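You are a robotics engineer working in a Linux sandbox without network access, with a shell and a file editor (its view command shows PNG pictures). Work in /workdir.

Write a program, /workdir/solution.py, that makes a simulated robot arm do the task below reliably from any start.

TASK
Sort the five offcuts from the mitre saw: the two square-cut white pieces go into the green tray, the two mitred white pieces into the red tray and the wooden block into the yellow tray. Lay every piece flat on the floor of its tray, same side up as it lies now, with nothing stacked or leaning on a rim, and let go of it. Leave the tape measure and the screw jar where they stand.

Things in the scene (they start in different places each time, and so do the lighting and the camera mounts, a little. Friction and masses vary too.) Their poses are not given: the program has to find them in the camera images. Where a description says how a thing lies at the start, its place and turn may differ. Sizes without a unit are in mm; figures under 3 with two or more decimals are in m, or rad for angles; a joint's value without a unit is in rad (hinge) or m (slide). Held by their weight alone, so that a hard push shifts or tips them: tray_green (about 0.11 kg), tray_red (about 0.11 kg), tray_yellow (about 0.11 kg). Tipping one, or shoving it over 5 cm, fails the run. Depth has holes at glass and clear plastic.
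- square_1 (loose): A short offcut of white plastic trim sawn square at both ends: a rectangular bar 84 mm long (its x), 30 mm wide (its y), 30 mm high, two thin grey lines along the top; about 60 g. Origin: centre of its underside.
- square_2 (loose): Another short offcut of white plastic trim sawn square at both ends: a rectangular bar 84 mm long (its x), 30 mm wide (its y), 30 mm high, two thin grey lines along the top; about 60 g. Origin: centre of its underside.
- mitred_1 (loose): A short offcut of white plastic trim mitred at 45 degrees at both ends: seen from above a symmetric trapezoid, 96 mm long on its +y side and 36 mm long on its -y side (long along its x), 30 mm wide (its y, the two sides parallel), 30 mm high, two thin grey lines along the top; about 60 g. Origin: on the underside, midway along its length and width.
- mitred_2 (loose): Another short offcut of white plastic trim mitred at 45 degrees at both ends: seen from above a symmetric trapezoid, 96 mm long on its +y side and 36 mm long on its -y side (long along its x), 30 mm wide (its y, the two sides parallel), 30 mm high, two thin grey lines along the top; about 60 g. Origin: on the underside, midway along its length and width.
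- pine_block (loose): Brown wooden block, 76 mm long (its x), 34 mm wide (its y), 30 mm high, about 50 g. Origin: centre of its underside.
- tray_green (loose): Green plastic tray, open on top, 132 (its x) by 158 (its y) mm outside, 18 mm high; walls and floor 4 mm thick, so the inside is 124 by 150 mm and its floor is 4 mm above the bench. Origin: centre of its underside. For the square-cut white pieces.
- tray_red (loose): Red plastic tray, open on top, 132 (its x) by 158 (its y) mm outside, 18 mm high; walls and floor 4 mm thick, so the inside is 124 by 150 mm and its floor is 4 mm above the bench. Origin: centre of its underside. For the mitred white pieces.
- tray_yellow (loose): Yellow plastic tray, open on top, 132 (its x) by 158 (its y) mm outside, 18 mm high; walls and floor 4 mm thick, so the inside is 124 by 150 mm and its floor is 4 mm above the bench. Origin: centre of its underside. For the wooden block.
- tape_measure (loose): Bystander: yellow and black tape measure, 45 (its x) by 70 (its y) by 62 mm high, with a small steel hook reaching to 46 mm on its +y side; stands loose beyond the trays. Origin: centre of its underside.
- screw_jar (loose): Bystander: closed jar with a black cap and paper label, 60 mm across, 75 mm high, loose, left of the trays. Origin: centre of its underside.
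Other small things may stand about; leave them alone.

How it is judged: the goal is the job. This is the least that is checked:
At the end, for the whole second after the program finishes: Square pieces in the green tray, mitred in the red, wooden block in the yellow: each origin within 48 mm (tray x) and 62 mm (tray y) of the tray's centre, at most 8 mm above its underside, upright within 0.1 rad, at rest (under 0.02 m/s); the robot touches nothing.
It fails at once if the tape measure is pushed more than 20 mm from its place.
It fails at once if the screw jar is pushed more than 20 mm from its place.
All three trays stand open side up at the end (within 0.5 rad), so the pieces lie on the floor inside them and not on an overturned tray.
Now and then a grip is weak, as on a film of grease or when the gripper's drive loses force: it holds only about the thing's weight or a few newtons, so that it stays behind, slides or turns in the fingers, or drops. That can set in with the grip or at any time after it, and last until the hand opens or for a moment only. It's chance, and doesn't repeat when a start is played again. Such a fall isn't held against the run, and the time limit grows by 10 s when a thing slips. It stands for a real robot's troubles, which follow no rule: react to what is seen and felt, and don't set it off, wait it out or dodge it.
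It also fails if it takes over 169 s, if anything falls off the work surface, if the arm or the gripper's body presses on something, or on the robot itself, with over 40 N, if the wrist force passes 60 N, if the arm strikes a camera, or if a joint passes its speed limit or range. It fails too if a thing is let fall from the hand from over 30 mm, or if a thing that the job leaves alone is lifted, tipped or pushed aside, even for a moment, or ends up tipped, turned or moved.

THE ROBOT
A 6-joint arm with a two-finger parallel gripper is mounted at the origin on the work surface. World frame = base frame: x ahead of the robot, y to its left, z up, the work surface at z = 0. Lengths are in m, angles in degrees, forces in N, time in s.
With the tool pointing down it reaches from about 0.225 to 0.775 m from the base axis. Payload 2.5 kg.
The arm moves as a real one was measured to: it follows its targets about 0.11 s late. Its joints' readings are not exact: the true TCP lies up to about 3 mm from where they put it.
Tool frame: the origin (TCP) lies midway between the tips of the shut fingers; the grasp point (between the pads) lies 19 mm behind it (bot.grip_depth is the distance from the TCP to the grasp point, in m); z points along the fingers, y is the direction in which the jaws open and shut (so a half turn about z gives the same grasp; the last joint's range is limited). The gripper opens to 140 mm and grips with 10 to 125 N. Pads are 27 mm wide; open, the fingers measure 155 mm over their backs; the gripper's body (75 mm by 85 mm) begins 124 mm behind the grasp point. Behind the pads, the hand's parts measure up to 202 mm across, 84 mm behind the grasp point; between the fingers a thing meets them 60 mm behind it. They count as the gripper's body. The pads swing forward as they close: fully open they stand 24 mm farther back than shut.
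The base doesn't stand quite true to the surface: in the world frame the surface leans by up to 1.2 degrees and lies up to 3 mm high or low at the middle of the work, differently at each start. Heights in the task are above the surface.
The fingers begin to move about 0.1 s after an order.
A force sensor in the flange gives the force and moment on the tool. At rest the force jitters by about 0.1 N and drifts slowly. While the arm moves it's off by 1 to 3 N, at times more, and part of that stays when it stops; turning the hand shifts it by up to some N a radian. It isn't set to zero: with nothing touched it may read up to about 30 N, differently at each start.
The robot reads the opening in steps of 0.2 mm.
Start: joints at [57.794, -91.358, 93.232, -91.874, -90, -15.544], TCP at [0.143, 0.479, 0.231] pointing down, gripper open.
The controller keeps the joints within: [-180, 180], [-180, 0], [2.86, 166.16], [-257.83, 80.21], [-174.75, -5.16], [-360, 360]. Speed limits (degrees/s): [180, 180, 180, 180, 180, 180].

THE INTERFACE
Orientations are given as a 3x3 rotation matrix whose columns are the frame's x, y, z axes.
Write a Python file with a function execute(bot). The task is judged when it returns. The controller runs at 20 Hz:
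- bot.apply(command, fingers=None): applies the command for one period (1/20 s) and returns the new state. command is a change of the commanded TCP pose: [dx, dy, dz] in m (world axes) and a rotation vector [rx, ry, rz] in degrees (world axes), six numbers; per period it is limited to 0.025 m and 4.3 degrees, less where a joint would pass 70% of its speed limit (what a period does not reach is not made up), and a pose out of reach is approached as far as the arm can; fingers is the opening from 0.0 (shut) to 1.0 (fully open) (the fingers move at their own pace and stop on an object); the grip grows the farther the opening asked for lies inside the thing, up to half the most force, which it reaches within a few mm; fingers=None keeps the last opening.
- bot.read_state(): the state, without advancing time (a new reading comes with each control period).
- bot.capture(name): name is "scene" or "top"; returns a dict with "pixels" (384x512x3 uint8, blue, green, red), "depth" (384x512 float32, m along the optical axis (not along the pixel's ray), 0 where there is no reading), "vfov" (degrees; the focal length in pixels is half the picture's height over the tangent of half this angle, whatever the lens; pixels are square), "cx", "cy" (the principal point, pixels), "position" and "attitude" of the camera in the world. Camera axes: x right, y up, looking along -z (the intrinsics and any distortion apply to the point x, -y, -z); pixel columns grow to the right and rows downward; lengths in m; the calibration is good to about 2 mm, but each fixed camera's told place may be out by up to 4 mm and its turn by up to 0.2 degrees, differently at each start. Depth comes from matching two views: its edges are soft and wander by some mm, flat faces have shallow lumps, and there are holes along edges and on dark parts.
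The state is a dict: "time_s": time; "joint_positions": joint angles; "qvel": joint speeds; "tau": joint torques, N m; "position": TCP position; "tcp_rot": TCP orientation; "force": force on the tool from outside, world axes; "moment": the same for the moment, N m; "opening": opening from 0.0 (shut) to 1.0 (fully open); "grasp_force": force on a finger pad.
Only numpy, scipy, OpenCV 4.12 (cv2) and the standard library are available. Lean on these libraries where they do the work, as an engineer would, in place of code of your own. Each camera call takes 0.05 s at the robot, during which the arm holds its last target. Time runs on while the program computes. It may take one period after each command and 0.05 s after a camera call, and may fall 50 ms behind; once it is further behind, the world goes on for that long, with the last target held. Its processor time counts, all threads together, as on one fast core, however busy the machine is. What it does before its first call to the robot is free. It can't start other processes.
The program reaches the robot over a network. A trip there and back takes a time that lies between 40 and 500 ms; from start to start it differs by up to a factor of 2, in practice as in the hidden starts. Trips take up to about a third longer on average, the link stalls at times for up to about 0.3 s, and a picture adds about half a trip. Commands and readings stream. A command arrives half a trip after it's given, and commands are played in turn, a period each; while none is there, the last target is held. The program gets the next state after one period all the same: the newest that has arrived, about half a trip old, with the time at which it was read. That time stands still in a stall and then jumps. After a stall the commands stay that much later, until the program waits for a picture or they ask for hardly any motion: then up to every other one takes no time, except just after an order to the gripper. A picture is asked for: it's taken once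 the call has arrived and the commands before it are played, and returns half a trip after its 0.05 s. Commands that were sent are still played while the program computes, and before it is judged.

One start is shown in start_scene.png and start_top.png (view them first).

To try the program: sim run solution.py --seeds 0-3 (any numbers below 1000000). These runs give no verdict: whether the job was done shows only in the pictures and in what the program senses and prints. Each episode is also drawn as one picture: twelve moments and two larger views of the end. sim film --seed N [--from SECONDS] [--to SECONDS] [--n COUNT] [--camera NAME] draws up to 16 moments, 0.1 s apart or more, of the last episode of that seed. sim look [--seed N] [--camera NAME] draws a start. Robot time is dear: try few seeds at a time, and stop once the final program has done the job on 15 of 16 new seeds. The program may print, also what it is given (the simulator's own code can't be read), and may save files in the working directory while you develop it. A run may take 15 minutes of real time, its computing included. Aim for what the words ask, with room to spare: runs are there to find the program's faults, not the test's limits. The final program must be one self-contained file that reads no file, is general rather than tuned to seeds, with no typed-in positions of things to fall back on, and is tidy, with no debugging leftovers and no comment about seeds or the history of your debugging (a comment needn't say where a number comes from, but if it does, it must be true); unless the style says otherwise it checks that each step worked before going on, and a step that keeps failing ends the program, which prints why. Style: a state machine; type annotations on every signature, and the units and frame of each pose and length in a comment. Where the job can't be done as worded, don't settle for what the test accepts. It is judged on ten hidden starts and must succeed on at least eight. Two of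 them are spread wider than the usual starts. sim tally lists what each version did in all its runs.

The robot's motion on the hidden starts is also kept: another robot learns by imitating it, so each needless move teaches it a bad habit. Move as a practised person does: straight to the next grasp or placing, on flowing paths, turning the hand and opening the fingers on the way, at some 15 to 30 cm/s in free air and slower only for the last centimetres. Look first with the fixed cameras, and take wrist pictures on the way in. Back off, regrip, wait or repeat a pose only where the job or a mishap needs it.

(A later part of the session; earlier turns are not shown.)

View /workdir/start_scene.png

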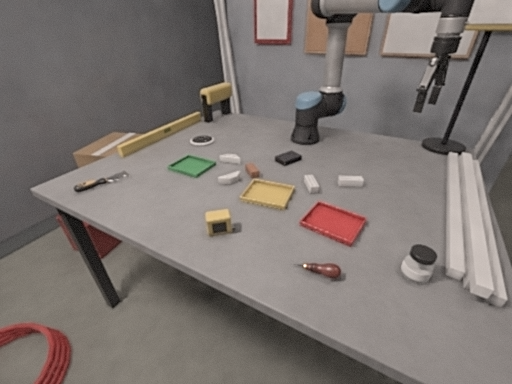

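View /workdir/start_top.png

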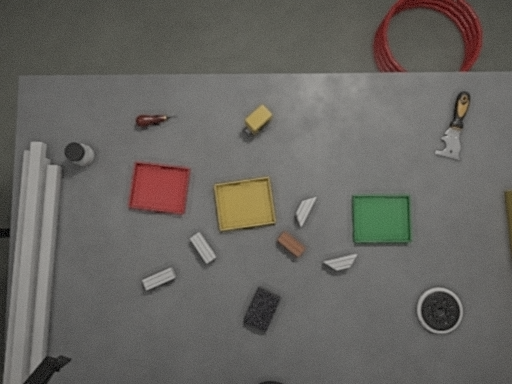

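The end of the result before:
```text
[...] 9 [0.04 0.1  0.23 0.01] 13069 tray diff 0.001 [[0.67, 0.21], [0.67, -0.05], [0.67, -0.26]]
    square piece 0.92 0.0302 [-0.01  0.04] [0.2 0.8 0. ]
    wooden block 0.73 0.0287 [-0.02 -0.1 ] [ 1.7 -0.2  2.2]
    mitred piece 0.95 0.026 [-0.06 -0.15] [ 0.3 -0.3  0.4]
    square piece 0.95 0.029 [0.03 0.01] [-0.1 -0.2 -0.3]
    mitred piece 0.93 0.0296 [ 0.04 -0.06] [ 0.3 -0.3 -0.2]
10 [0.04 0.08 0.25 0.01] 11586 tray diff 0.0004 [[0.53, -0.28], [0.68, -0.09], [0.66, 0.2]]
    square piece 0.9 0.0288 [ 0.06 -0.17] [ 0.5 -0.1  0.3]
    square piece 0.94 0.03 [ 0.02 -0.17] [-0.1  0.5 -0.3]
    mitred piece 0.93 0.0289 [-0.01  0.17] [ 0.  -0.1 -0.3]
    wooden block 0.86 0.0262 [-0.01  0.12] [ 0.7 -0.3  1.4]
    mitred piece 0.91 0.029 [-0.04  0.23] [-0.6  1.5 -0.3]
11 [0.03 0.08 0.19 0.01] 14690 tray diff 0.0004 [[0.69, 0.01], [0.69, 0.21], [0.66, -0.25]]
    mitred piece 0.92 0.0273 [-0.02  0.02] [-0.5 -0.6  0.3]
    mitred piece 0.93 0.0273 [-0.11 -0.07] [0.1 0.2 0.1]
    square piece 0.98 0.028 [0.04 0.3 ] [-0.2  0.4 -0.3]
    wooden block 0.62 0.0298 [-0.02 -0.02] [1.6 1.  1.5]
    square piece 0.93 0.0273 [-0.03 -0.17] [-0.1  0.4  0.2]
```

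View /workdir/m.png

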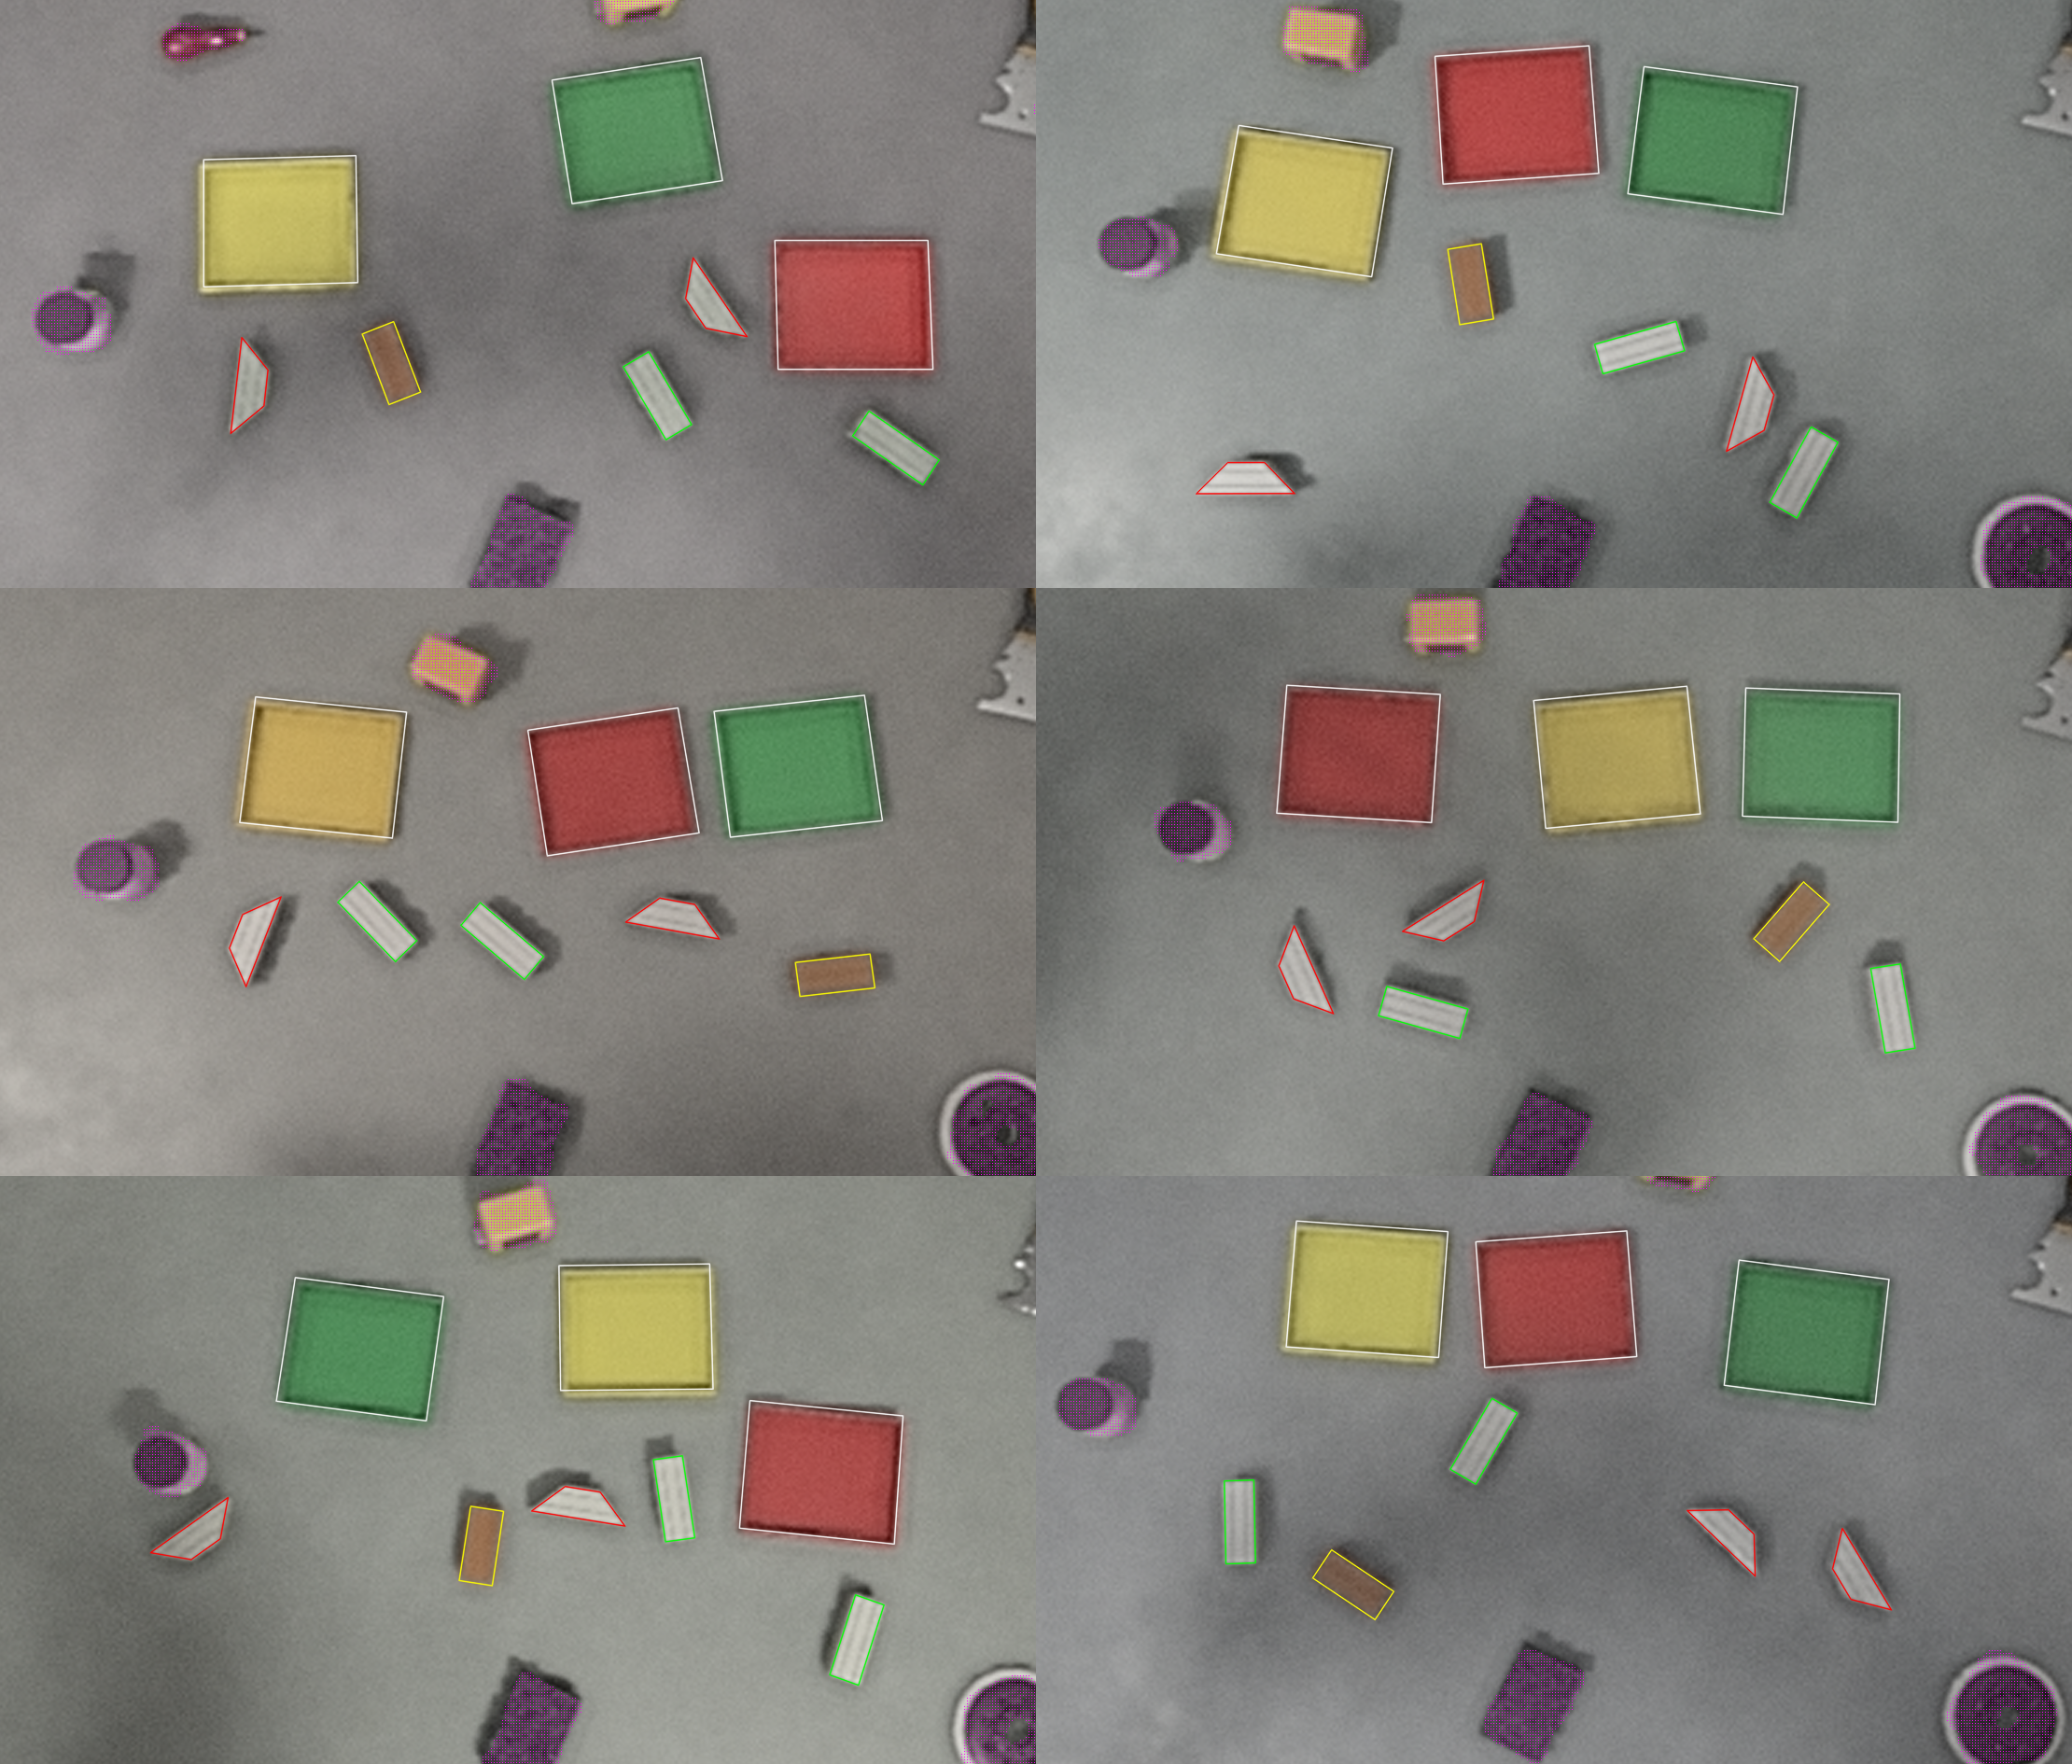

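```bash
cd /workdir; python3 - <<'E'
s=open('solution.py').read()
s=s.replace('''    tint = (view.hsv[..., 1] * np.clip((30 - off_hue) / 12, 0, 1)).astype(np.float32)
''','''    tint = (view.hsv[..., 1] * np.clip((30 - off_hue) / 12, 0, 1)).astype(np.float32)
    chroma = tint * view.hsv[..., 2]  # unlike saturation, this does not spread into shadows
''')
s=s.replace("view.contrast(tint, outline, normals, p, 0.004)","view.contrast(chroma, outline, normals, p, 0.004)")
s=s.replace('''    match = float(support(pose[None], 0.003)[0])
''','''    match = float(support(pose[None], 0.004)[0])
''')
s=s.replace('''        robot = cv2.dilate((self.height > 0.13).astype(np.uint8), np.ones((9, 9), np.uint8)) > 0
        self.usable = ~robot & (self.height > -0.02)
''','''        self.robot = cv2.dilate((self.height > 0.11).astype(np.uint8), np.ones((7, 7), np.uint8))
        self.usable = (self.robot == 0) & (self.height > -0.02)
''')
s=s.replace('''    def sample_at(self''','''    def hides(self, points: Array) -> bool:
        """Whether the robot covers any of some bench points (m)."""
        return bool(self.sample(self.robot, points[None]).any())

    def sample_at(self''')
s=s.replace("REACH = (0.24, 0.76) ","REACH = (0.23, 0.775)")
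s+='''

# ------------------------------------------------------------------- planning

def box_distance(own: Array, half_x: Array | float, half_y: Array | float) -> Array:
    """Signed distance (m) of own-frame points from a centred rectangle."""
    dx, dy = np.abs(own[..., 0]) - half_x, np.abs(own[..., 1]) - half_y
    return np.hypot(np.maximum(dx, 0), np.maximum(dy, 0)) + np.minimum(np.maximum(dx, dy), 0)


def hand_clearance(points: Array, hand: Array, opening: float) -> float:
    """Least sideways gap (m) between the hand at a pose and the things whose tops are the points."""
    above_tips = points[:, 2] - hand[2] + 0.003
    bulge = np.clip(above_tips - FINGER_LENGTH, 0, LINKAGE_BULGE)
    gaps = box_distance(local(points, hand[[0, 1, 3]]), PAD_WIDTH / 2 + bulge / 4,
                        opening / 2 + PAD_THICKNESS + bulge)
    return float(gaps[above_tips > 0].min(initial=1.0))


def around(points: Array, centre: Array, radius: float) -> Array:
    """The points within a radius (m) of a place, seen from above."""
    return points[np.hypot(*(points[:, :2] - centre[:2]).T) < radius]


def nearest_yaw(yaw: float, now: float) -> float:
    """The yaw (rad) a whole number of half turns away that is quickest to reach."""
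    yaw += np.pi * round((now - yaw) / np.pi)
    return yaw - np.pi * np.sign(yaw) if abs(yaw) > YAW_LIMIT else yaw


def travel_time(start: Array, end: Array) -> float:
    """Rough cost (s) of a move between hand poses."""
    return float(np.linalg.norm(end[:2] - start[:2]) / SPEED + 0.5 * abs(end[3] - start[3]) / TURN_RATE)


@dataclass
class Grasp:
    piece: Piece
    hand: Array     # hand pose
    opening: float  # m, jaws on the way down
    along: float    # m, from the piece's centre to the TCP along the piece's x
    margin: float   # m, room for error on either side of each finger

    @property
    def hang(self) -> float:
        """How far (m) the piece's underside lies below the TCP."""
        return self.hand[2] - (self.piece.top - PIECE_HEIGHT)


def plan_grasp(piece: Piece, obstacles: Array, yaw_now: float) -> Grasp:
    """The grasp across a piece's parallel sides with most room; central and deep where there is enough."""
    obstacles = around(obstacles, piece.pose, 0.14)
    yaw = nearest_yaw(piece.pose[2], yaw_now)
    reach_along = np.abs(piece.kind.outline[:, 0]).min() / 2
    options = []
    for along in np.linspace(-reach_along, reach_along, 5):
        for depth in (GRIP_DEPTH, 0.015, 0.011, 0.008):
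            hand = np.r_[placed(np.array([along, 0.0]), piece.pose), piece.top - depth, yaw]
            for gap in (0.018, 0.014, 0.011, 0.008, 0.005, 0.003):
                opening = piece.kind.width + 2 * gap
                margin = min(gap, hand_clearance(obstacles, hand, opening))
                merit = min(margin, 0.009) + 0.05 * margin - 0.15 * abs(along) + 0.3 * depth
                options.append((merit, Grasp(piece, hand, opening, along, margin)))
    return max(options, key=lambda option: option[0])[1]


def plan_spot(kind: Kind, tray: Array, obstacles: Array, hand: Array) -> tuple[Array, float]:
    """Pose (x, y, yaw) for a piece in its tray, and the room (m) around piece and fingers there."""
    obstacles = around(obstacles, tray, 0.17)
    half_length = kind.outline[:, 0].max()

    def room(pose: Array) -> float:
        beside = box_distance(local(obstacles, pose), half_length, kind.width / 2).min()
        return min(beside, hand_clearance(obstacles, np.r_[pose[:2], 0.012, pose[2]], kind.width + RELEASE_GAP))

    def poses(places: list[tuple[float, float, float]]) -> list[Array]:
        return [np.r_[placed(np.array([x, y]), tray), nearest_yaw(tray[2] + yaw, hand[3])] for x, y, yaw in places]

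    if kind.count == 2:
        slots = poses([(0.0, -SLOT_OFFSET, 0.0), (0.0, SLOT_OFFSET, 0.0)])
    else:
        slots = poses([(0.0, 0.0, 0.0), (0.0, 0.0, np.pi / 2)])
    free = [pose for pose in slots if room(pose) > 0.010]
    if free:
        best = min(free, key=lambda pose: travel_time(hand, np.r_[pose[:2], 0.0, pose[2]]))
    else:
        best = max(poses([(0.0, y, 0.0) for y in np.linspace(-0.044, 0.044, 45)]
                         + [(x, 0.0, np.pi / 2) for x in np.linspace(-0.032, 0.032, 33)]), key=room)
    return best, room(best)


def plan_lookout(hand: Array, eye: Array, targets: Array, radius: float) -> Array:
    """The nearest hand pose at which the arm leaves a radius (m) around each target in the camera's view."""
    z = 0.16
    options = []
    for r in np.linspace(0.28, 0.58, 11):
        for bearing in np.radians(np.linspace(-75, 75, 31)):
            outward = np.array([np.cos(bearing), np.sin(bearing)])
            # Balls (distance from the base axis, height, radius) that cover the hand, wrist and forearm.
            balls = np.array([(r, z, 0.05), (r, z + 0.1, 0.08), (r, z + 0.25, 0.06), (r, z + 0.4, 0.07)]
                             + [(back, z + 0.42, 0.13) for back in np.linspace(0.0, r - 0.1, 5)])
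            scale = eye[2] / (eye[2] - balls[:, 1])
            shadows = eye[:2] + (np.outer(balls[:, 0], outward) - eye[:2]) * scale[:, None]
            gap = (np.linalg.norm(shadows - targets[:, None, :2], axis=2) - balls[:, 2] * scale).min()
            pose = np.r_[r * outward, z, hand[3]]
            options.append((travel_time(hand, pose) + 50 * max(0.0, radius - gap), pose))
    return min(options, key=lambda option: option[0])[1]


def safe_height(obstacles: Array, a: Array, b: Array, hang: float) -> float:
    """TCP height (m) at which the hand, and a load hanging below it (m), just clears the way from a to b."""
    way = b[:2] - a[:2]
    share = np.clip((obstacles[:, :2] - a[:2]) @ way / max(way @ way, 1e-9), 0, 1)
    off = np.linalg.norm(obstacles[:, :2] - a[:2] - np.outer(share, way), axis=1)
    under_fingers = obstacles[off < 0.066, 2].max(initial=0.0) + hang
    under_linkage = obstacles[off < 0.100, 2].max(initial=0.0) - FINGER_LENGTH
    return float(max(under_fingers, under_linkage))


def plan_path(start: Array, end: Array, obstacles: Array, hang: float) -> Array:
    """Closely spaced hand poses on an arch: up out of the clutter, across while turning, and down."""
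    span = np.linalg.norm(end[:2] - start[:2])
    bend = min(0.09, span / 2)
    heading = (end - start) / max(span, 1e-9)
    # The path is upright below these two heights.
    leave = max(safe_height(obstacles, start, start + heading * bend, hang) + 0.008, start[2] + 0.010)
    arrive = max(safe_height(obstacles, end, end - heading * bend, hang) + 0.008, end[2] + 0.020)
    cruise = max(safe_height(obstacles, start, end, hang) + 0.022, min(leave, 0.12) + 0.018, min(arrive, 0.12) + 0.018)
    corners = [start[:3]]
    if start[2] < min(cruise, 0.12):
        corners.append(np.r_[start[:2], max(cruise, (cruise + end[2]) / 2)])
    if end[2] < min(cruise, 0.12):
        corners.append(np.r_[end[:2], cruise])
    corners.append(end[:3])

    def tangent_point(corner: Array, neighbour: Array) -> Array:
        if neighbour is corners[0] and np.allclose(corner[:2], start[:2]):
            return np.r_[start[:2], leave]
        if neighbour is corners[-1] and np.allclose(corner[:2], end[:2]):
            return np.r_[end[:2], arrive]
        return corner + (neighbour - corner) * min(0.5, 0.09 / max(np.linalg.norm(neighbour - corner), 1e-9))

    t = np.linspace(0, 1, 60)[:, None]
    knots = [corners[0]]
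    for before, corner, after in zip(corners, corners[1:], corners[2:]):
        knots += list((1 - t) ** 2 * tangent_point(corner, before) + 2 * t * (1 - t) * corner
                      + t ** 2 * tangent_point(corner, after))
    knots = np.array(knots + [corners[-1]])
    length = np.r_[0, np.cumsum(np.linalg.norm(np.diff(knots, axis=0), axis=1))]
    s = np.linspace(0, length[-1], max(5, int(length[-1] / 0.002)))
    turn_from = length[1] if start[2] < min(cruise, 0.12) else 0.0
    turn_until = length[-2] if end[2] < min(cruise, 0.12) else length[-1]
    return np.column_stack([np.interp(s, length, knots[:, i]) for i in range(3)]
                           + [np.interp(s, [turn_from, turn_until], [start[3], end[3]])])


def pace(path: Array, end_speed: float) -> Array:
    """One hand pose per period along a path, from rest to an end speed (m/s), slowing for bends and turns."""
    steps = np.linalg.norm(np.diff(path[:, :3], axis=0), axis=1) + 1e-9
    s = np.r_[0, np.cumsum(steps)]
    rate = np.gradient(path, s, axis=0)
    curvature = np.linalg.norm(np.gradient(rate[:, :3], s, axis=0), axis=1)
    limit = np.minimum(np.sqrt(1.5 * ACCELERATION / (curvature + 1e-9)), TURN_RATE / (np.abs(rate[:, 3]) + 1e-9))
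    limit = np.minimum(limit, np.where(s[-1] - s < 0.025, NEAR_SPEED, SPEED))
    limit[0], limit[-1] = 0.0, end_speed
    speed = np.sqrt((limit ** 2 + 2 * ACCELERATION * np.abs(s[:, None] - s)).min(axis=1))
    times = np.r_[0, np.cumsum(2 * steps / (speed[1:] + speed[:-1]))]
    ticks = np.linspace(0, times[-1], int(np.ceil(times[-1] / PERIOD)) + 1)
    poses = np.column_stack([np.interp(ticks, times, column) for column in path.T])
    poses = np.vstack([poses, poses[-1]])
    return ndimage.convolve1d(poses, [0.25, 0.5, 0.25], axis=0, mode="nearest")[1:]


# -------------------------------------------------------------------- the arm

class Arm:
    """Streams hand poses, given in the bench frame, to the robot."""

    def __init__(self, bot: Any, bench: Bench) -> None:
        self.bot, self.bench = bot, bench
        self.state: Reading = bot.read_state()
        self.sent_position = np.array(self.state["position"])          # m, world frame
        self.sent_rotation = Rotation.from_matrix(self.state["tcp_rot"])  # world frame
        heading = bench.axes.T @ self.state["tcp_rot"][:, 0]
        self.pose = np.r_[self.position, np.arctan2(heading[1], heading[0])]  # last hand pose ordered
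        self.step = np.zeros(4)                                         # its last change

    @property
    def position(self) -> Array:
        """Measured TCP (m, bench frame)."""
        return (self.state["position"] - self.bench.origin) @ self.bench.axes

    @property
    def opening(self) -> float:
        """Measured gap between the pads (m)."""
        return self.state["opening"] * STROKE

    @property
    def push(self) -> float:
        """Upward force on the tool (N), including the sensor's offset."""
        return float(self.state["force"] @ self.bench.axes[:, 2])

    def send(self, pose: Array, opening: float | None = None) -> None:
        """Order a hand pose, and a jaw opening (m) if given, for one period."""
        position = self.bench.origin + self.bench.axes @ pose[:3]
        rotation = Rotation.from_matrix(self.bench.axes) * Rotation.from_euler("xz", [np.pi, pose[3]])
        twist = (rotation * self.sent_rotation.inv()).as_rotvec(degrees=True)
        twist *= min(1.0, 4.2 / max(np.linalg.norm(twist), 1e-9))
        self.state = self.bot.apply(np.r_[position - self.sent_position, twist],
                                    None if opening is None else opening / STROKE)
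        self.sent_position = position
        self.sent_rotation = Rotation.from_rotvec(twist, degrees=True) * self.sent_rotation
        self.pose, self.step = pose, pose - self.pose

    def brake(self) -> None:
        """Come to rest from the present motion."""
        for share in (0.7, 0.6, 0.4):
            self.send(self.pose + self.step * share)

    def hold_until(self, done: Callable[[], bool], timeout: float) -> bool:
        """Stand still until a condition holds; False if it does not within a timeout (s)."""
        for _ in range(round(timeout / PERIOD)):
            if done():
                return True
            self.send(self.pose)
        return done()
'''
open('lib.py','w').write(s)
E
cat > exp1.txt <<'E'

def execute(bot):
    import pickle
    log=[];pics=[]
    shot=bot.capture('top');bench=Bench.measure(shot);v=View(shot,bench)
    trays={k:find_tray(v,h) for k,h in TRAY_HUES.items()};ps=find_pieces(v);cl=find_clutter(v,ps,list(trays.values()))
    arm=Arm(bot,bench);snd=arm.send;tag=['']
    def send(p,o=None):
        snd(p,o);log.append((tag[0],p.copy(),o,arm.position,arm.state))
    arm.send=send
    def wait(n,o=None):
        for i in range(n):arm.send(arm.pose,o)
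    p=max(ps,key=lambda p:p.pose[1])
    ob=np.vstack([cl]+[rim(t) for t in trays.values()]+[q.edge() for q in ps if q is not p])
    g=plan_grasp(p,ob,arm.pose[3]);print(g)
    tag[0]='app'
    for q in pace(plan_path(arm.pose,g.hand,np.vstack([ob,p.edge()]),0),0):arm.send(q,g.opening)
    for sq in(.001,.002,.004,.008,.002):
        tag[0]=f'sq{sq}';wait(16 if sq==.001 else 8,p.kind.width-sq)
    spot,room=plan_spot(p.kind,trays[p.kind.tray],ob,arm.pose);print(spot,room)
    end=np.r_[spot[:2],g.hang+.004+.005,spot[2]]
    tag[0]='carry'
    for q in pace(plan_path(arm.pose,end,ob,g.hang),TOUCH_SPEED):arm.send(q)
    f0=arm.push;tag[0]='touch'
    for i in range(30):
        arm.send(arm.pose-[0,0,.0004,0])
        if i==5:f0=arm.push
        if i>5 and arm.push-f0>12:break
    tag[0]='hold';wait(8);pics.append(bot.capture('scene'))
    tag[0]='open';wait(10,p.kind.width+RELEASE_GAP)
    tag[0]='away'
    for q in pace(plan_path(arm.pose,plan_lookout(arm.pose,v.eye,np.array(list(trays.values())),.1),np.vstack([ob,Piece(p.kind,spot,.034).edge()]),0),0):arm.send(q)
    wait(4,.06);wait(5);pics+=[bot.capture('top'),bot.capture('scene')]
    print(spot,[(q.pose,q.top) for q in find_pieces(View(pics[1],bench)) if q.kind is p.kind])
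    pickle.dump((log,pics),open('/workdir/exp1.pkl','wb'))
E
cat lib.py exp1.txt > exp1.py; sim run exp1.py --seeds 2; python3 - <<'E'
import pickle,numpy as np
np.set_printoptions(suppress=True,precision=1,linewidth=200)
log,pics=pickle.load(open('/workdir/exp1.pkl','rb'))
for t,p,o,m,s in log: print(t,round(s['time_s'],2),p*[1e3,1e3,1e3,57.3],m*1e3,s['force'],round(s['opening']*140,1),round(s['grasp_force'],1))
E
ls pics
```

```text
seed 2: ran (12.33 s, 0.26 s of it while the program computed)
  peaks (forces smoothed over 0.04 s; joint_speed as a share of its limit): {'wrist_N': 28.65, 'joint_speed': 0.36}
  printed:
    Grasp(piece=Piece(kind=Kind(name='square piece', outline=array([[ 0.042,  0.015],
           [-0.042,  0.015],
           [-0.042, -0.015],
           [ 0.042, -0.015]]), width=0.03, white=True, tray='green', count=2), pose=array([0.33512   , 0.37192   , 2.92465314]), top=0.028864452117453695, slope=array([0.04163732, 0.23446568]), match=0.8996749520301819), hand=array([ 0.33512   ,  0.37192   ,  0.00886445, -0.21693951]), opening=0.066, along=np.float64(0.0), margin=0.018)
    [ 0.60446575  0.16199162 -0.1221762 ] 0.016499999999999987
    [ 0.60446575  0.16199162 -0.1221762 ] [(array([ 0.5523    , -0.09752   ,  2.22283461]), 0.02993846240791517), (array([ 0.60388,  0.16192, -0.1245 ]), 0.03315394216335378)]
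seed 2 drawn, picture: /workdir/pics/film_13_2.png
1 run
app 0.36 [146.3 481.2 225.   72.8] [144.8 482.1 225.7] [ -0.3  -3.2 -13.2] 139.9 0.0
app 0.41 [148.9 479.7 223.8  71.9] [144.8 482.1 225.7] [ -0.5  -3.1 -13.4] 139.9 0.0
app 0.46 [153.2 477.2 221.8  70.4] [144.9 482.1 225.7] [ -0.5  -2.3 -13.4] 139.9 0.0
app 0.51 [159.5 473.6 219.   68.3] [145.5 481.8 225.4] [ -1.1  -3.3 -12.9] 139.9 0.0
app 0.56 [167.5 468.9 215.3  65.6] [146.9 480.9 224.8] [ -1.4  -3.2 -13.4] 130.1 0.0
app 0.61 [177.1 463.4 210.8  62.3] [149.7 479.3 223.6] [ -1.2  -3.  -14.2] 117.7 0.0
app 0.66 [187.7 457.2 206.   58.7] [154.  476.8 221.6] [ -2.2  -2.6 -13.1] 105.2 0.0
app 0.71 [198.6 450.9 200.9  54.9] [160.2 473.3 218.8] [ -1.1  -2.7 -12.2] 92.6 0.0
app 0.76 [209.4 444.7 195.9  51.2] [167.9 468.9 215.2] [ -1.6  -3.4 -13.1] 80.2 0.0
app 0.81 [220.3 438.4 190.9  47.5] [177.1 463.6 210.9] [ -1.2  -3.4 -11.7] 68.1 0.0
app 0.86 [231.2 432.1 185.9  43.8] [187.3 457.8 206.3] [ -0.1  -4.  -13.4] 66.1 0.0
app 0.91 [242.1 425.8 180.9  40. ] [197.6 451.8 201.5] [  0.8  -4.9 -14.2] 66.1 0.0
app 0.96 [252.9 419.5 175.9  36.3] [207.6 446.  196.8] [ -1.6  -3.9 -12. ] 66.1 0.0
app 1.01 [263.8 413.2 170.7  32.6] [218.  440.1 192.1] [ -1.4  -4.1 -12.6] 66.1 0.0
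app 1.06 [274.3 407.1 165.   28.9] [228.6 433.9 187.2] [ -2.   -4.8 -12.7] 66.1 0.0
app 1.11 [284.5 401.2 158.4  25.2] [239.4 427.7 182.2] [ -1.7  -4.8 -12.3] 66.1 0.0
app 1.16 [294.1 395.7 150.6  21.4] [250.2 421.4 177.2] [ -1.9  -4.7 -12.8] 66.1 0.0
app 1.21 [302.8 390.6 141.7  17.7] [261.  415.2 171.9] [ -2.8  -4.8 -13.1] 66.1 0.0
app 1.26 [310.7 386.1 131.8  14. ] [271.6 409.2 166.1] [ -1.9  -5.6 -13.3] 66.1 0.0
app 1.31 [317.5 382.1 120.8  10.3] [281.8 403.3 159.6] [ -1.9  -5.6 -13. ] 66.1 0.0
app 1.36 [323.1 378.9 109.    6.5] [291.4 397.8 152.1] [ -2.   -5.8 -14.1] 66.1 0.0
app 1.41 [327.5 376.3  96.6   2.8] [300.3 392.6 143.5] [ -1.5  -6.3 -13.9] 66.1 0.0
app 1.46 [330.9 374.4  83.6  -0.9] [308.4 388.  133.8] [ -1.   -4.8 -13.9] 66.1 0.0
app 1.51 [333.1 373.1  70.6  -4.6] [315.4 383.9 123.2] [ -1.8  -5.4 -13.8] 66.1 0.0
app 1.56 [334.4 372.3  58.4  -8. ] [321.2 380.5 111.7] [ -2.2  -4.3 -13.7] 66.1 0.0
app 1.61 [335.  372.   47.9 -10.6] [326.  377.7  99.5] [ -1.3  -5.3 -13.1] 66.1 0.0
app 1.66 [335.1 371.9  39.7 -12.1] [329.6 375.6  86.8] [ -3.1  -5.6 -13.8] 66.1 0.0
app 1.71 [335.1 371.9  33.3 -12.4] [332.2 374.   74.2] [ -2.3  -5.1 -14.8] 66.1 0.0
app 1.76 [335.1 371.9  28.1 -12.4] [333.7 373.   62.2] [ -1.9  -6.  -14.7] 66.1 0.0
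app 1.81 [335.1 371.9  23.1 -12.4] [334.4 372.3  51.6] [ -2.5  -5.  -15.3] 66.1 0.0
app 1.86 [335.1 371.9  18.2 -12.4] [334.8 372.   42.9] [ -3.   -4.8 -14.6] 66.1 0.0
app 1.91 [335.1 371.9  13.8 -12.4] [334.9 371.9  35.8] [ -4.   -4.8 -12.9] 66.1 0.0
app 1.96 [335.1 371.9  10.7 -12.4] [335.  371.9  29.9] [ -3.9  -4.5 -13.6] 66.1 0.0
app 2.01 [335.1 371.9   9.2 -12.4] [335.1 371.9  24.6] [ -4.1  -4.5 -13.9] 66.1 0.0
app 2.06 [335.1 371.9   8.9 -12.4] [335.1 371.9  19.7] [ -3.3  -5.4 -14.4] 66.1 0.0
sq0.001 2.11 [335.1 371.9   8.9 -12.4] [335.  371.9  15.5] [ -3.7  -5.2 -14.7] 66.1 0.0
sq0.001 2.16 [335.1 371.9   8.9 -12.4] [335.  371.8  12.3] [ -3.4  -4.8 -13.8] 66.1 0.0
sq0.001 2.21 [335.1 371.9   8.9 -12.4] [335.  371.8  10.4] [ -4.   -4.4 -13.6] 66.1 0.0
sq0.001 2.26 [335.1 371.9   8.9 -12.4] [335.  371.8   9.4] [ -4.2  -4.6 -13.3] 66.1 0.0
sq0.001 2.31 [335.1 371.9   8.9 -12.4] [335.  371.9   9. ] [ -4.1  -4.7 -12.8] 58.1 0.0
sq0.001 2.36 [335.1 371.9   8.9 -12.4] [335.1 371.9   8.9] [ -4.2  -4.3 -13. ] 45.8 0.0
sq0.001 2.41 [335.1 371.9   8.9 -12.4] [335.1 371.9   8.9] [ -4.2  -4.7 -12.8] 33.2 0.0
sq0.001 2.46 [335.1 371.9   8.9 -12.4] [335.2 372.    9. ] [ -4.3  -4.8 -10.8] 29.5 11.7
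sq0.001 2.51 [335.1 371.9   8.9 -12.4] [335.2 372.    8.9] [ -4.   -4.4 -11.8] 29.4 12.2
sq0.001 2.56 [335.1 371.9   8.9 -12.4] [335.2 372.    8.9] [ -3.9  -4.7 -11.9] 29.4 12.2
sq0.001 2.61 [335.1 371.9   8.9 -12.4] [335.2 372.    8.9] [ -4.   -4.6 -12. ] 29.4 12.2
sq0.001 2.66 [335.1 371.9   8.9 -12.4] [335.2 372.    8.9] [ -4.2  -4.4 -12.1] 29.4 12.2
sq0.001 2.71 [335.1 371.9   8.9 -12.4] [335.2 372.    9. ] [ -4.2  -4.3 -12.1] 29.4 12.2
sq0.001 2.76 [335.1 371.9   8.9 -12.4] [335.2 372.    9. ] [ -4.   -4.6 -11.9] 29.4 12.2
sq0.001 2.81 [335.1 371.9   8.9 -12.4] [335.2 372.    9. ] [ -4.   -4.8 -11.6] 29.4 12.2
sq0.001 2.86 [335.1 371.9   8.9 -12.4] [335.2 372.    9. ] [ -4.2  -4.5 -12.1] 29.4 12.2
sq0.002 2.91 [335.1 371.9   8.9 -12.4] [335.2 372.    9. ] [ -4.1  -4.6 -12.1] 29.4 12.2
sq0.002 2.96 [335.1 371.9   8.9 -12.4] [335.2 372.    9. ] [ -4.2  -4.4 -11.9] 29.4 12.2
sq0.002 3.01 [335.1 371.9   8.9 -12.4] [335.2 372.    9. ] [ -4.   -4.8 -12.1] 29.4 12.2
sq0.002 3.06 [335.1 371.9   8.9 -12.4] [335.2 372.    9. ] [ -4.2  -4.6 -11.7] 29.4 12.2
sq0.002 3.11 [335.1 371.9   8.9 -12.4] [335.2 372.    9. ] [ -4.   -5.  -11.1] 28.9 23.8
sq0.002 3.16 [335.1 371.9   8.9 -12.4] [335.2 372.    9. ] [ -3.9  -4.6 -10.8] 28.9 24.0
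sq0.002 3.21 [335.1 371.9   8.9 -12.4] [335.2 372.    9. ] [ -3.8  -4.9 -11.1] 28.9 24.0
sq0.002 3.26 [335.1 371.9   8.9 -12.4] [335.2 372.    9. ] [ -3.7  -4.7 -11.1] 28.9 24.0
sq0.004 3.31 [335.1 371.9   8.9 -12.4] [335.2 372.    9. ] [ -3.7  -4.9 -11. ] 28.9 24.0
sq0.004 3.36 [335.1 371.9   8.9 -12.4] [335.2 372.    9. ] [ -3.8  -4.8 -10.8] 28.9 24.0
sq0.004 3.41 [335.1 371.9   8.9 -12.4] [335.2 372.    9. ] [ -3.7  -4.5 -10.9] 28.9 24.0
sq0.004 3.46 [335.1 371.9   8.9 -12.4] [335.2 372.    9. ] [ -3.7  -4.9 -11. ] 28.9 24.0
sq0.004 3.51 [335.1 371.9   8.9 -12.4] [335.3 372.1   9.2] [-4.1 -5.3 -9.1] 27.7 47.3
sq0.004 3.56 [335.1 371.9   8.9 -12.4] [335.3 372.1   9.2] [-4.1 -5.5 -9. ] 27.7 47.7
sq0.004 3.61 [335.1 371.9   8.9 -12.4] [335.3 372.1   9.2] [-4.2 -5.3 -8.6] 27.7 47.7
sq0.004 3.66 [335.1 371.9   8.9 -12.4] [335.3 372.1   9.2] [-4.  -5.  -8.9] 27.7 47.7
sq0.008 3.71 [335.1 371.9   8.9 -12.4] [335.3 372.1   9.2] [-4.1 -4.8 -8.6] 27.7 47.7
sq0.008 3.76 [335.1 371.9   8.9 -12.4] [335.3 372.1   9.2] [-4.2 -5.1 -8.8] 27.7 47.7
sq0.008 3.81 [335.1 371.9   8.9 -12.4] [335.3 372.1   9.2] [-3.9 -5.  -9. ] 27.7 47.7
sq0.008 3.86 [335.1 371.9   8.9 -12.4] [335.3 372.1   9.2] [-3.9 -5.4 -8.7] 27.7 47.7
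sq0.008 3.91 [335.1 371.9   8.9 -12.4] [335.4 372.1   9.2] [-3.8 -5.5 -8.3] 27.1 61.6
sq0.008 3.96 [335.1 371.9   8.9 -12.4] [335.4 372.1   9.2] [-4.  -5.3 -7.7] 27.1 61.6
sq0.008 4.01 [335.1 371.9   8.9 -12.4] [335.4 372.1   9.2] [-3.5 -5.2 -7.5] 27.1 61.6
sq0.008 4.06 [335.1 371.9   8.9 -12.4] [335.4 372.1   9.2] [-3.9 -5.2 -7.4] 27.1 61.6
sq0.002 4.11 [335.1 371.9   8.9 -12.4] [335.4 372.1   9.2] [-3.9 -4.8 -7.5] 27.1 61.6
sq0.002 4.16 [335.1 371.9   8.9 -12.4] [335.4 372.1   9.2] [-4.2 -5.  -7.3] 27.1 61.6
sq0.002 4.21 [335.1 371.9   8.9 -12.4] [335.4 372.1   9.2] [-3.9 -5.  -7.4] 27.1 61.6
sq0.002 4.26 [335.1 371.9   8.9 -12.4] [335.4 372.1   9.2] [-3.9 -5.4 -7.5] 27.1 61.6
sq0.002 4.31 [335.1 371.9   8.9 -12.4] [335.3 372.    9.1] [ -3.1  -4.8 -10.5] 28.2 37.5
sq0.002 4.36 [335.1 371.9   8.9 -12.4] [335.3 372.    9.1] [-3.3 -4.9 -9.9] 28.4 36.3
sq0.002 4.41 [335.1 371.9   8.9 -12.4] [335.3 372.    9.1] [-3.4 -4.9 -9.6] 28.4 36.2
sq0.002 4.46 [335.1 371.9   8.9 -12.4] [335.3 372.1   9.1] [-3.6 -4.9 -9.7] 28.4 36.2
carry 4.51 [335.1 371.9  10.7 -12.4] [335.3 372.1   9.1] [-3.3 -4.7 -9.9] 28.4 36.2
carry 4.56 [335.1 371.9  14.  -12.4] [335.3 372.1   9.1] [-3.5 -4.9 -9.7] 28.4 36.2
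carry 4.61 [335.3 371.8  19.5 -12.4] [335.3 372.    9.1] [ -2.7  -4.6 -11.6] 28.4 36.1
carry 4.66 [336.6 370.8  26.8 -12.3] [335.1 371.9   9.5] [ -3.3  -4.9 -14.3] 28.4 36.0
carry 4.71 [339.9 368.2  34.7 -12.2] [334.9 371.8  11. ] [ -3.   -5.2 -14.6] 28.4 36.0
carry 4.76 [345.9 363.5  41.8 -12. ] [334.9 371.6  14.1] [ -3.6  -4.3 -15.9] 28.4 36.0
carry 4.81 [354.5 356.8  47.6 -11.8] [335.4 371.3  19. ] [ -3.6  -3.4 -15.9] 28.4 36.0
carry 4.86 [365.  348.6  51.8 -11.6] [336.9 370.2  25.4] [ -3.9  -4.  -15.4] 28.4 36.0
carry 4.91 [376.1 339.9  54.5 -11.4] [340.3 367.8  32.6] [ -5.4  -3.7 -14.8] 28.4 36.0
carry 4.96 [387.5 331.1  56.  -11.2] [346.  363.7  39.4] [ -5.8  -3.8 -14.5] 28.4 36.0
carry 5.01 [398.9 322.2  56.8 -11. ] [353.8 357.8  45.3] [ -4.5  -4.1 -14.6] 28.4 36.0
carry 5.06 [410.3 313.4  57.  -10.8] [363.4 350.5  49.9] [ -4.7  -4.4 -14. ] 28.4 36.0
carry 5.11 [421.7 304.5  57.  -10.5] [373.9 342.3  53.1] [ -3.5  -5.2 -14.1] 28.4 36.0
carry 5.16 [433.1 295.6  57.  -10.3] [384.9 333.7  55. ] [ -4.   -4.7 -13.4] 28.4 36.0
carry 5.21 [444.5 286.7  57.  -10.1] [396.2 324.9  56.1] [ -4.2  -5.2 -14.4] 28.4 36.0
carry 5.26 [455.9 277.8  57.   -9.9] [407.5 316.1  56.7] [ -2.9  -4.6 -13.9] 28.4 36.0
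carry 5.31 [467.3 268.9  57.   -9.7] [418.8 307.2  56.9] [ -3.6  -4.2 -15.2] 28.4 36.0
carry 5.36 [478.7 260.   57.   -9.5] [430.2 298.3  57. ] [ -4.   -4.2 -14.3] 28.4 36.0
carry 5.41 [490.1 251.1  57.   -9.2] [441.6 289.4  57. ] [ -4.3  -3.5 -13.9] 28.4 36.0
carry 5.46 [501.5 242.2  57.   -9. ] [453.  280.5  57. ] [ -3.7  -5.2 -14.6] 28.4 36.0
carry 5.51 [512.9 233.3  57.   -8.8] [464.4 271.6  57. ] [ -5.   -4.7 -14.6] 28.4 36.0
carry 5.56 [524.3 224.4  57.   -8.6] [475.8 262.7  57. ] [ -4.7  -3.6 -13.4] 28.4 36.0
carry 5.61 [535.7 215.6  57.   -8.4] [487.2 253.8  57. ] [ -3.7  -4.2 -14. ] 28.4 36.0
carry 5.66 [547.1 206.7  56.7  -8.2] [498.6 244.9  57. ] [ -3.7  -5.  -15. ] 28.4 36.0
carry 5.71 [558.5 197.8  56.2  -8. ] [510. 236.  57.] [ -2.6  -5.5 -14. ] 28.4 36.0
carry 5.76 [569.8 189.   55.2  -7.7] [521.4 227.1  57. ] [ -3.   -5.1 -13.3] 28.4 36.0
carry 5.81 [580.4 180.8  53.6  -7.5] [532.8 218.2  56.9] [ -3.4  -4.6 -14.8] 28.4 36.0
carry 5.86 [589.4 173.7  51.4  -7.4] [544.2 209.3  56.7] [ -3.8  -5.9 -14. ] 28.4 36.0
carry 5.91 [596.5 168.2  48.5  -7.2] [555.6 200.5  56.2] [ -3.   -5.4 -13.5] 28.4 36.0
carry 5.96 [601.3 164.5  44.9  -7.1] [566.7 191.8  55.2] [ -3.9  -4.5 -14.1] 28.4 36.0
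carry 6.01 [603.7 162.6  40.6  -7. ] [577.1 183.7  53.8] [ -2.8  -4.9 -14.1] 28.4 36.0
carry 6.06 [604.4 162.   35.8  -7. ] [586.2 176.5  51.7] [ -2.5  -5.9 -13.1] 28.4 36.0
carry 6.11 [604.5 162.   30.8  -7. ] [593.5 170.7  48.9] [ -2.1  -5.6 -13.7] 28.4 36.0
carry 6.16 [604.5 162.   26.   -7. ] [598.7 166.5  45.4] [ -2.1  -5.3 -13.5] 28.4 36.0
carry 6.21 [604.5 162.   21.9  -7. ] [601.9 163.9  41.3] [ -2.6  -5.6 -13.9] 28.4 36.0
carry 6.26 [604.5 162.   19.6  -7. ] [603.4 162.7  36.7] [ -2.2  -6.3 -14. ] 28.4 36.0
carry 6.31 [604.5 162.   19.   -7. ] [604.  162.2  31.9] [ -2.7  -5.2 -14.5] 28.4 36.0
touch 6.36 [604.5 162.   18.6  -7. ] [604.2 162.   27.4] [ -3.8  -4.8 -15. ] 28.4 36.0
touch 6.41 [604.5 162.   18.2  -7. ] [604.2 162.   23.5] [ -3.4  -4.8 -15. ] 28.4 36.0
touch 6.46 [604.5 162.   17.8  -7. ] [604.2 162.   21. ] [ -4.3  -4.7 -14.7] 28.4 36.0
touch 6.51 [604.5 162.   17.4  -7. ] [604.2 162.   19.5] [ -4.2  -5.2 -14.3] 28.4 36.0
touch 6.56 [604.5 162.   17.   -7. ] [604.3 162.   18.8] [ -3.6  -5.2 -14.3] 28.4 36.0
touch 6.61 [604.5 162.   16.6  -7. ] [604.3 162.   18.3] [ -3.8  -4.9 -14.6] 28.4 36.0
touch 6.66 [604.5 162.   16.2  -7. ] [604.4 162.   17.8] [ -3.8  -5.  -13.9] 28.4 36.0
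touch 6.71 [604.5 162.   15.8  -7. ] [604.4 162.   17.4] [ -3.1  -5.  -14.5] 28.4 36.0
touch 6.76 [604.5 162.   15.4  -7. ] [604.4 162.   17. ] [ -2.9  -4.9 -14.5] 28.4 36.0
touch 6.81 [604.5 162.   15.   -7. ] [604.4 162.   16.6] [ -2.7  -5.2 -13.9] 28.4 36.0
touch 6.86 [604.5 162.   14.6  -7. ] [604.4 162.   16.2] [ -3.   -4.6 -13.8] 28.4 36.0
touch 6.91 [604.5 162.   14.2  -7. ] [604.4 162.   15.8] [ -3.2  -4.6 -14. ] 28.4 36.0
touch 6.96 [604.5 162.   13.8  -7. ] [604.4 162.   15.4] [ -3.   -4.3 -13.9] 28.4 36.0
touch 7.01 [604.5 162.   13.4  -7. ] [604.4 162.   15. ] [ -3.1  -4.8 -13.6] 28.4 36.0
touch 7.06 [604.5 162.   13.   -7. ] [604.4 162.   14.6] [ -3.1  -4.7 -13.7] 28.4 36.0
touch 7.11 [604.5 162.   12.6  -7. ] [604.4 162.   14.2] [ -3.5  -4.9 -13.7] 28.4 36.0
touch 7.16 [604.5 162.   12.2  -7. ] [604.4 162.   13.9] [ -3.7  -4.7 -13.8] 28.4 36.0
touch 7.21 [604.5 162.   11.8  -7. ] [604.4 162.   13.4] [ -3.8  -4.6 -13.4] 28.4 36.0
touch 7.26 [604.5 162.   11.4  -7. ] [604.4 162.   13. ] [ -4.   -4.8 -13.7] 28.4 36.0
touch 7.31 [604.5 162.   11.   -7. ] [604.4 162.   12.6] [ -3.8  -4.6 -13.4] 28.4 36.0
touch 7.36 [604.5 162.   10.6  -7. ] [604.5 162.   12.3] [-5.4 -4.2 -7.5] 28.4 36.5
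touch 7.41 [604.5 162.   10.2  -7. ] [604.7 162.   12.3] [-6.5 -4.3 -2.8] 28.4 36.9
touch 7.46 [604.5 162.    9.8  -7. ] [604.9 162.   12.2] [-7.3 -4.3  0.8] 28.4 37.2
hold 7.51 [604.5 162.    9.8  -7. ] [605.1 162.   12.2] [-8.2 -4.8  4.5] 28.4 37.6
hold 7.56 [604.5 162.    9.8  -7. ] [605.3 162.   12.1] [-9.6 -5.2  9.3] 28.4 37.9
hold 7.61 [604.5 162.    9.8  -7. ] [605.5 162.1  12.1] [-9.9 -5.1 13.5] 28.4 38.3
hold 7.66 [604.5 162.    9.8  -7. ] [605.6 162.1  12.1] [-10.4  -5.2  14.3] 28.4 38.4
hold 7.71 [604.5 162.    9.8  -7. ] [605.7 162.1  12. ] [-10.9  -5.3  14.2] 28.4 38.4
hold 7.76 [604.5 162.    9.8  -7. ] [605.7 162.1  12. ] [-10.8  -5.7  14.2] 28.4 38.4
hold 7.81 [604.5 162.    9.8  -7. ] [605.7 162.1  12. ] [-9.4 -5.4 13. ] 28.4 38.3
hold 7.86 [604.5 162.    9.8  -7. ] [605.8 162.1  12. ] [-9.8 -5.4 13.9] 28.4 38.3
open 8.12 [604.5 162.    9.8  -7. ] [605.8 162.1  12. ] [-9.8 -5.1 13.5] 28.4 38.3
open 8.17 [604.5 162.    9.8  -7. ] [605.8 162.1  12. ] [-9.5 -5.4 13.5] 28.4 38.3
open 8.22 [604.5 162.    9.8  -7. ] [605.8 162.1  12. ] [-9.6 -5.4 13.6] 28.4 38.3
open 8.27 [604.5 162.    9.8  -7. ] [605.8 162.1  12. ] [-9.8 -5.  13.7] 28.4 38.3
open 8.32 [604.5 162.    9.8  -7. ] [605.1 162.1  11. ] [ -3.4  -4.8 -14.4] 38.3 0.0
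open 8.37 [604.5 162.    9.8  -7. ] [604.5 162.   10.1] [ -3.5  -4.6 -13.6] 43.8 0.0
open 8.42 [604.5 162.    9.8  -7. ] [604.5 162.    9.9] [ -3.   -4.8 -13.5] 44.0 0.0
open 8.47 [604.5 162.    9.8  -7. ] [604.5 162.    9.9] [ -2.6  -4.7 -13.4] 44.0 0.0
open 8.52 [604.5 162.    9.8  -7. ] [604.5 162.    9.8] [ -2.7  -5.  -13.5] 44.0 0.0
open 8.57 [604.5 162.    9.8  -7. ] [604.5 162.    9.8] [ -2.7  -4.9 -13.4] 44.0 0.0
away 8.62 [604.5 162.   11.6  -7. ] [604.5 162.    9.8] [ -3.   -5.1 -13.5] 44.0 0.0
away 8.67 [604.5 162.   14.8  -7. ] [604.5 162.    9.8] [ -2.9  -5.1 -13.4] 44.0 0.0
away 8.72 [604.5 162.   20.2  -7. ] [604.5 162.    9.8] [ -2.7  -4.9 -13.7] 44.0 0.0
away 8.77 [604.5 162.   27.8  -7. ] [604.3 162.   10.3] [ -3.1  -5.2 -14.5] 44.0 0.0
away 8.82 [604.5 162.   37.7  -7. ] [604.3 162.   11.8] [ -2.4  -5.5 -14.4] 44.0 0.0
away 8.87 [604.3 162.2  49.6  -7. ] [604.2 161.9  14.9] [ -3.   -4.4 -13.9] 44.0 0.0
away 8.92 [603.8 162.9  63.1  -7. ] [604.2 161.9  19.8] [ -3.1  -5.2 -15.3] 44.0 0.0
away 8.97 [602.6 164.3  77.2  -7. ] [604.2 162.   26.9] [ -3.4  -4.9 -15.4] 44.0 0.0
away 9.02 [600.7 166.7  91.1  -7. ] [604.1 162.   36.1] [ -4.3  -5.4 -14.6] 44.0 0.0
away 9.07 [597.8 170.3 104.6  -7. ] [604.  162.4  47.3] [ -3.1  -5.2 -14.8] 44.0 0.0
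away 9.12 [593.9 175.3 117.2  -7. ] [603.6 163.   60. ] [ -2.7  -5.5 -13.5] 44.0 0.0
away 9.17 [588.6 181.8 128.6  -7. ] [602.7 164.4  73.5] [ -2.5  -6.6 -14.3] 44.0 0.0
away 9.22 [582.2 189.9 138.2  -7. ] [601.  166.7  87.2] [ -2.   -5.5 -14.6] 44.0 0.0
away 9.27 [574.6 199.4 145.5  -7. ] [598.3 170.1 100.6] [ -2.2  -5.8 -13.6] 44.0 0.0
away 9.32 [566.4 209.7 150.5  -7. ] [594.6 174.8 113.3] [ -3.   -6.  -12.9] 44.0 0.0
away 9.37 [557.7 220.6 153.4  -7. ] [589.7 181.  124.8] [ -2.9  -5.2 -12.9] 44.0 0.0
away 9.42 [548.9 231.7 154.9  -7. ] [583.7 188.7 134.6] [ -3.   -5.7 -12.3] 44.0 0.0
away 9.47 [540.3 242.4 155.9  -7. ] [576.6 197.7 142.4] [ -2.2  -5.1 -13. ] 44.0 0.0
away 9.52 [532.6 252.  156.7  -7. ] [568.7 207.6 148. ] [ -3.2  -6.2 -12.8] 44.0 0.0
away 9.57 [526.2 260.  157.4  -7. ] [560.2 218.2 151.7] [ -2.5  -5.3 -12.9] 44.0 0.0
away 9.62 [521.2 266.3 158.   -7. ] [551.6 229.  154. ] [ -3.7  -5.  -13.3] 44.0 0.0
away 9.67 [517.4 271.1 158.4  -7. ] [543.2 239.4 155.4] [ -3.3  -3.7 -13.4] 44.0 0.0
away 9.72 [514.1 275.2 158.7  -7. ] [535.5 248.9 156.4] [ -2.6  -4.6 -12.6] 44.0 0.0
away 9.77 [511.1 279.  159.1  -7. ] [528.8 257.1 157.2] [ -3.9  -4.5 -13.8] 44.0 0.0
away 9.82 [508.  282.8 159.4  -7. ] [523.4 263.8 157.9] [ -4.   -4.6 -14.4] 44.0 0.0
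away 9.87 [505.3 286.2 159.7  -7. ] [519.1 269.3 158.4] [ -3.5  -4.4 -13.7] 44.0 0.0
away 9.92 [503.4 288.6 159.9  -7. ] [515.4 273.8 158.7] [ -3.7  -5.5 -13.9] 44.0 0.0
away 9.97 [502.5 289.7 160.   -7. ] [512.1 277.9 159. ] [ -3.3  -5.6 -12.9] 44.0 0.0
away 10.02 [502.3 290.  160.   -7. ] [509.  281.7 159.3] [ -4.   -4.3 -13.2] 44.0 0.0
away 10.07 [502.3 290.  160.   -7. ] [506.4 284.9 159.6] [ -3.5  -4.7 -13.3] 44.0 0.0
away 10.12 [502.3 290.  160.   -7. ] [504.5 287.4 159.8] [ -3.   -5.  -14.4] 44.0 0.0
away 10.17 [502.3 290.  160.   -7. ] [503.3 288.9 159.9] [ -3.4  -4.7 -13.6] 44.0 0.0
away 10.22 [502.3 290.  160.   -7. ] [502.7 289.6 160. ] [ -3.2  -4.9 -13.5] 44.0 0.0
away 10.27 [502.3 290.  160.   -7. ] [502.4 289.9 160. ] [ -3.   -5.3 -14. ] 52.0 0.0
away 10.32 [502.3 290.  160.   -7. ] [502.3 290.  160. ] [ -2.9  -5.1 -14.2] 59.6 0.0
away 10.37 [502.3 290.  160.   -7. ] [502.3 290.  160. ] [ -3.1  -5.2 -13.7] 59.9 0.0
away 10.42 [502.3 290.  160.   -7. ] [502.3 290.  160. ] [ -3.2  -5.  -13.7] 59.9 0.0
away 10.47 [502.3 290.  160.   -7. ] [502.3 290.  160. ] [ -3.1  -5.4 -13.9] 59.9 0.0
film_13_2.png
```

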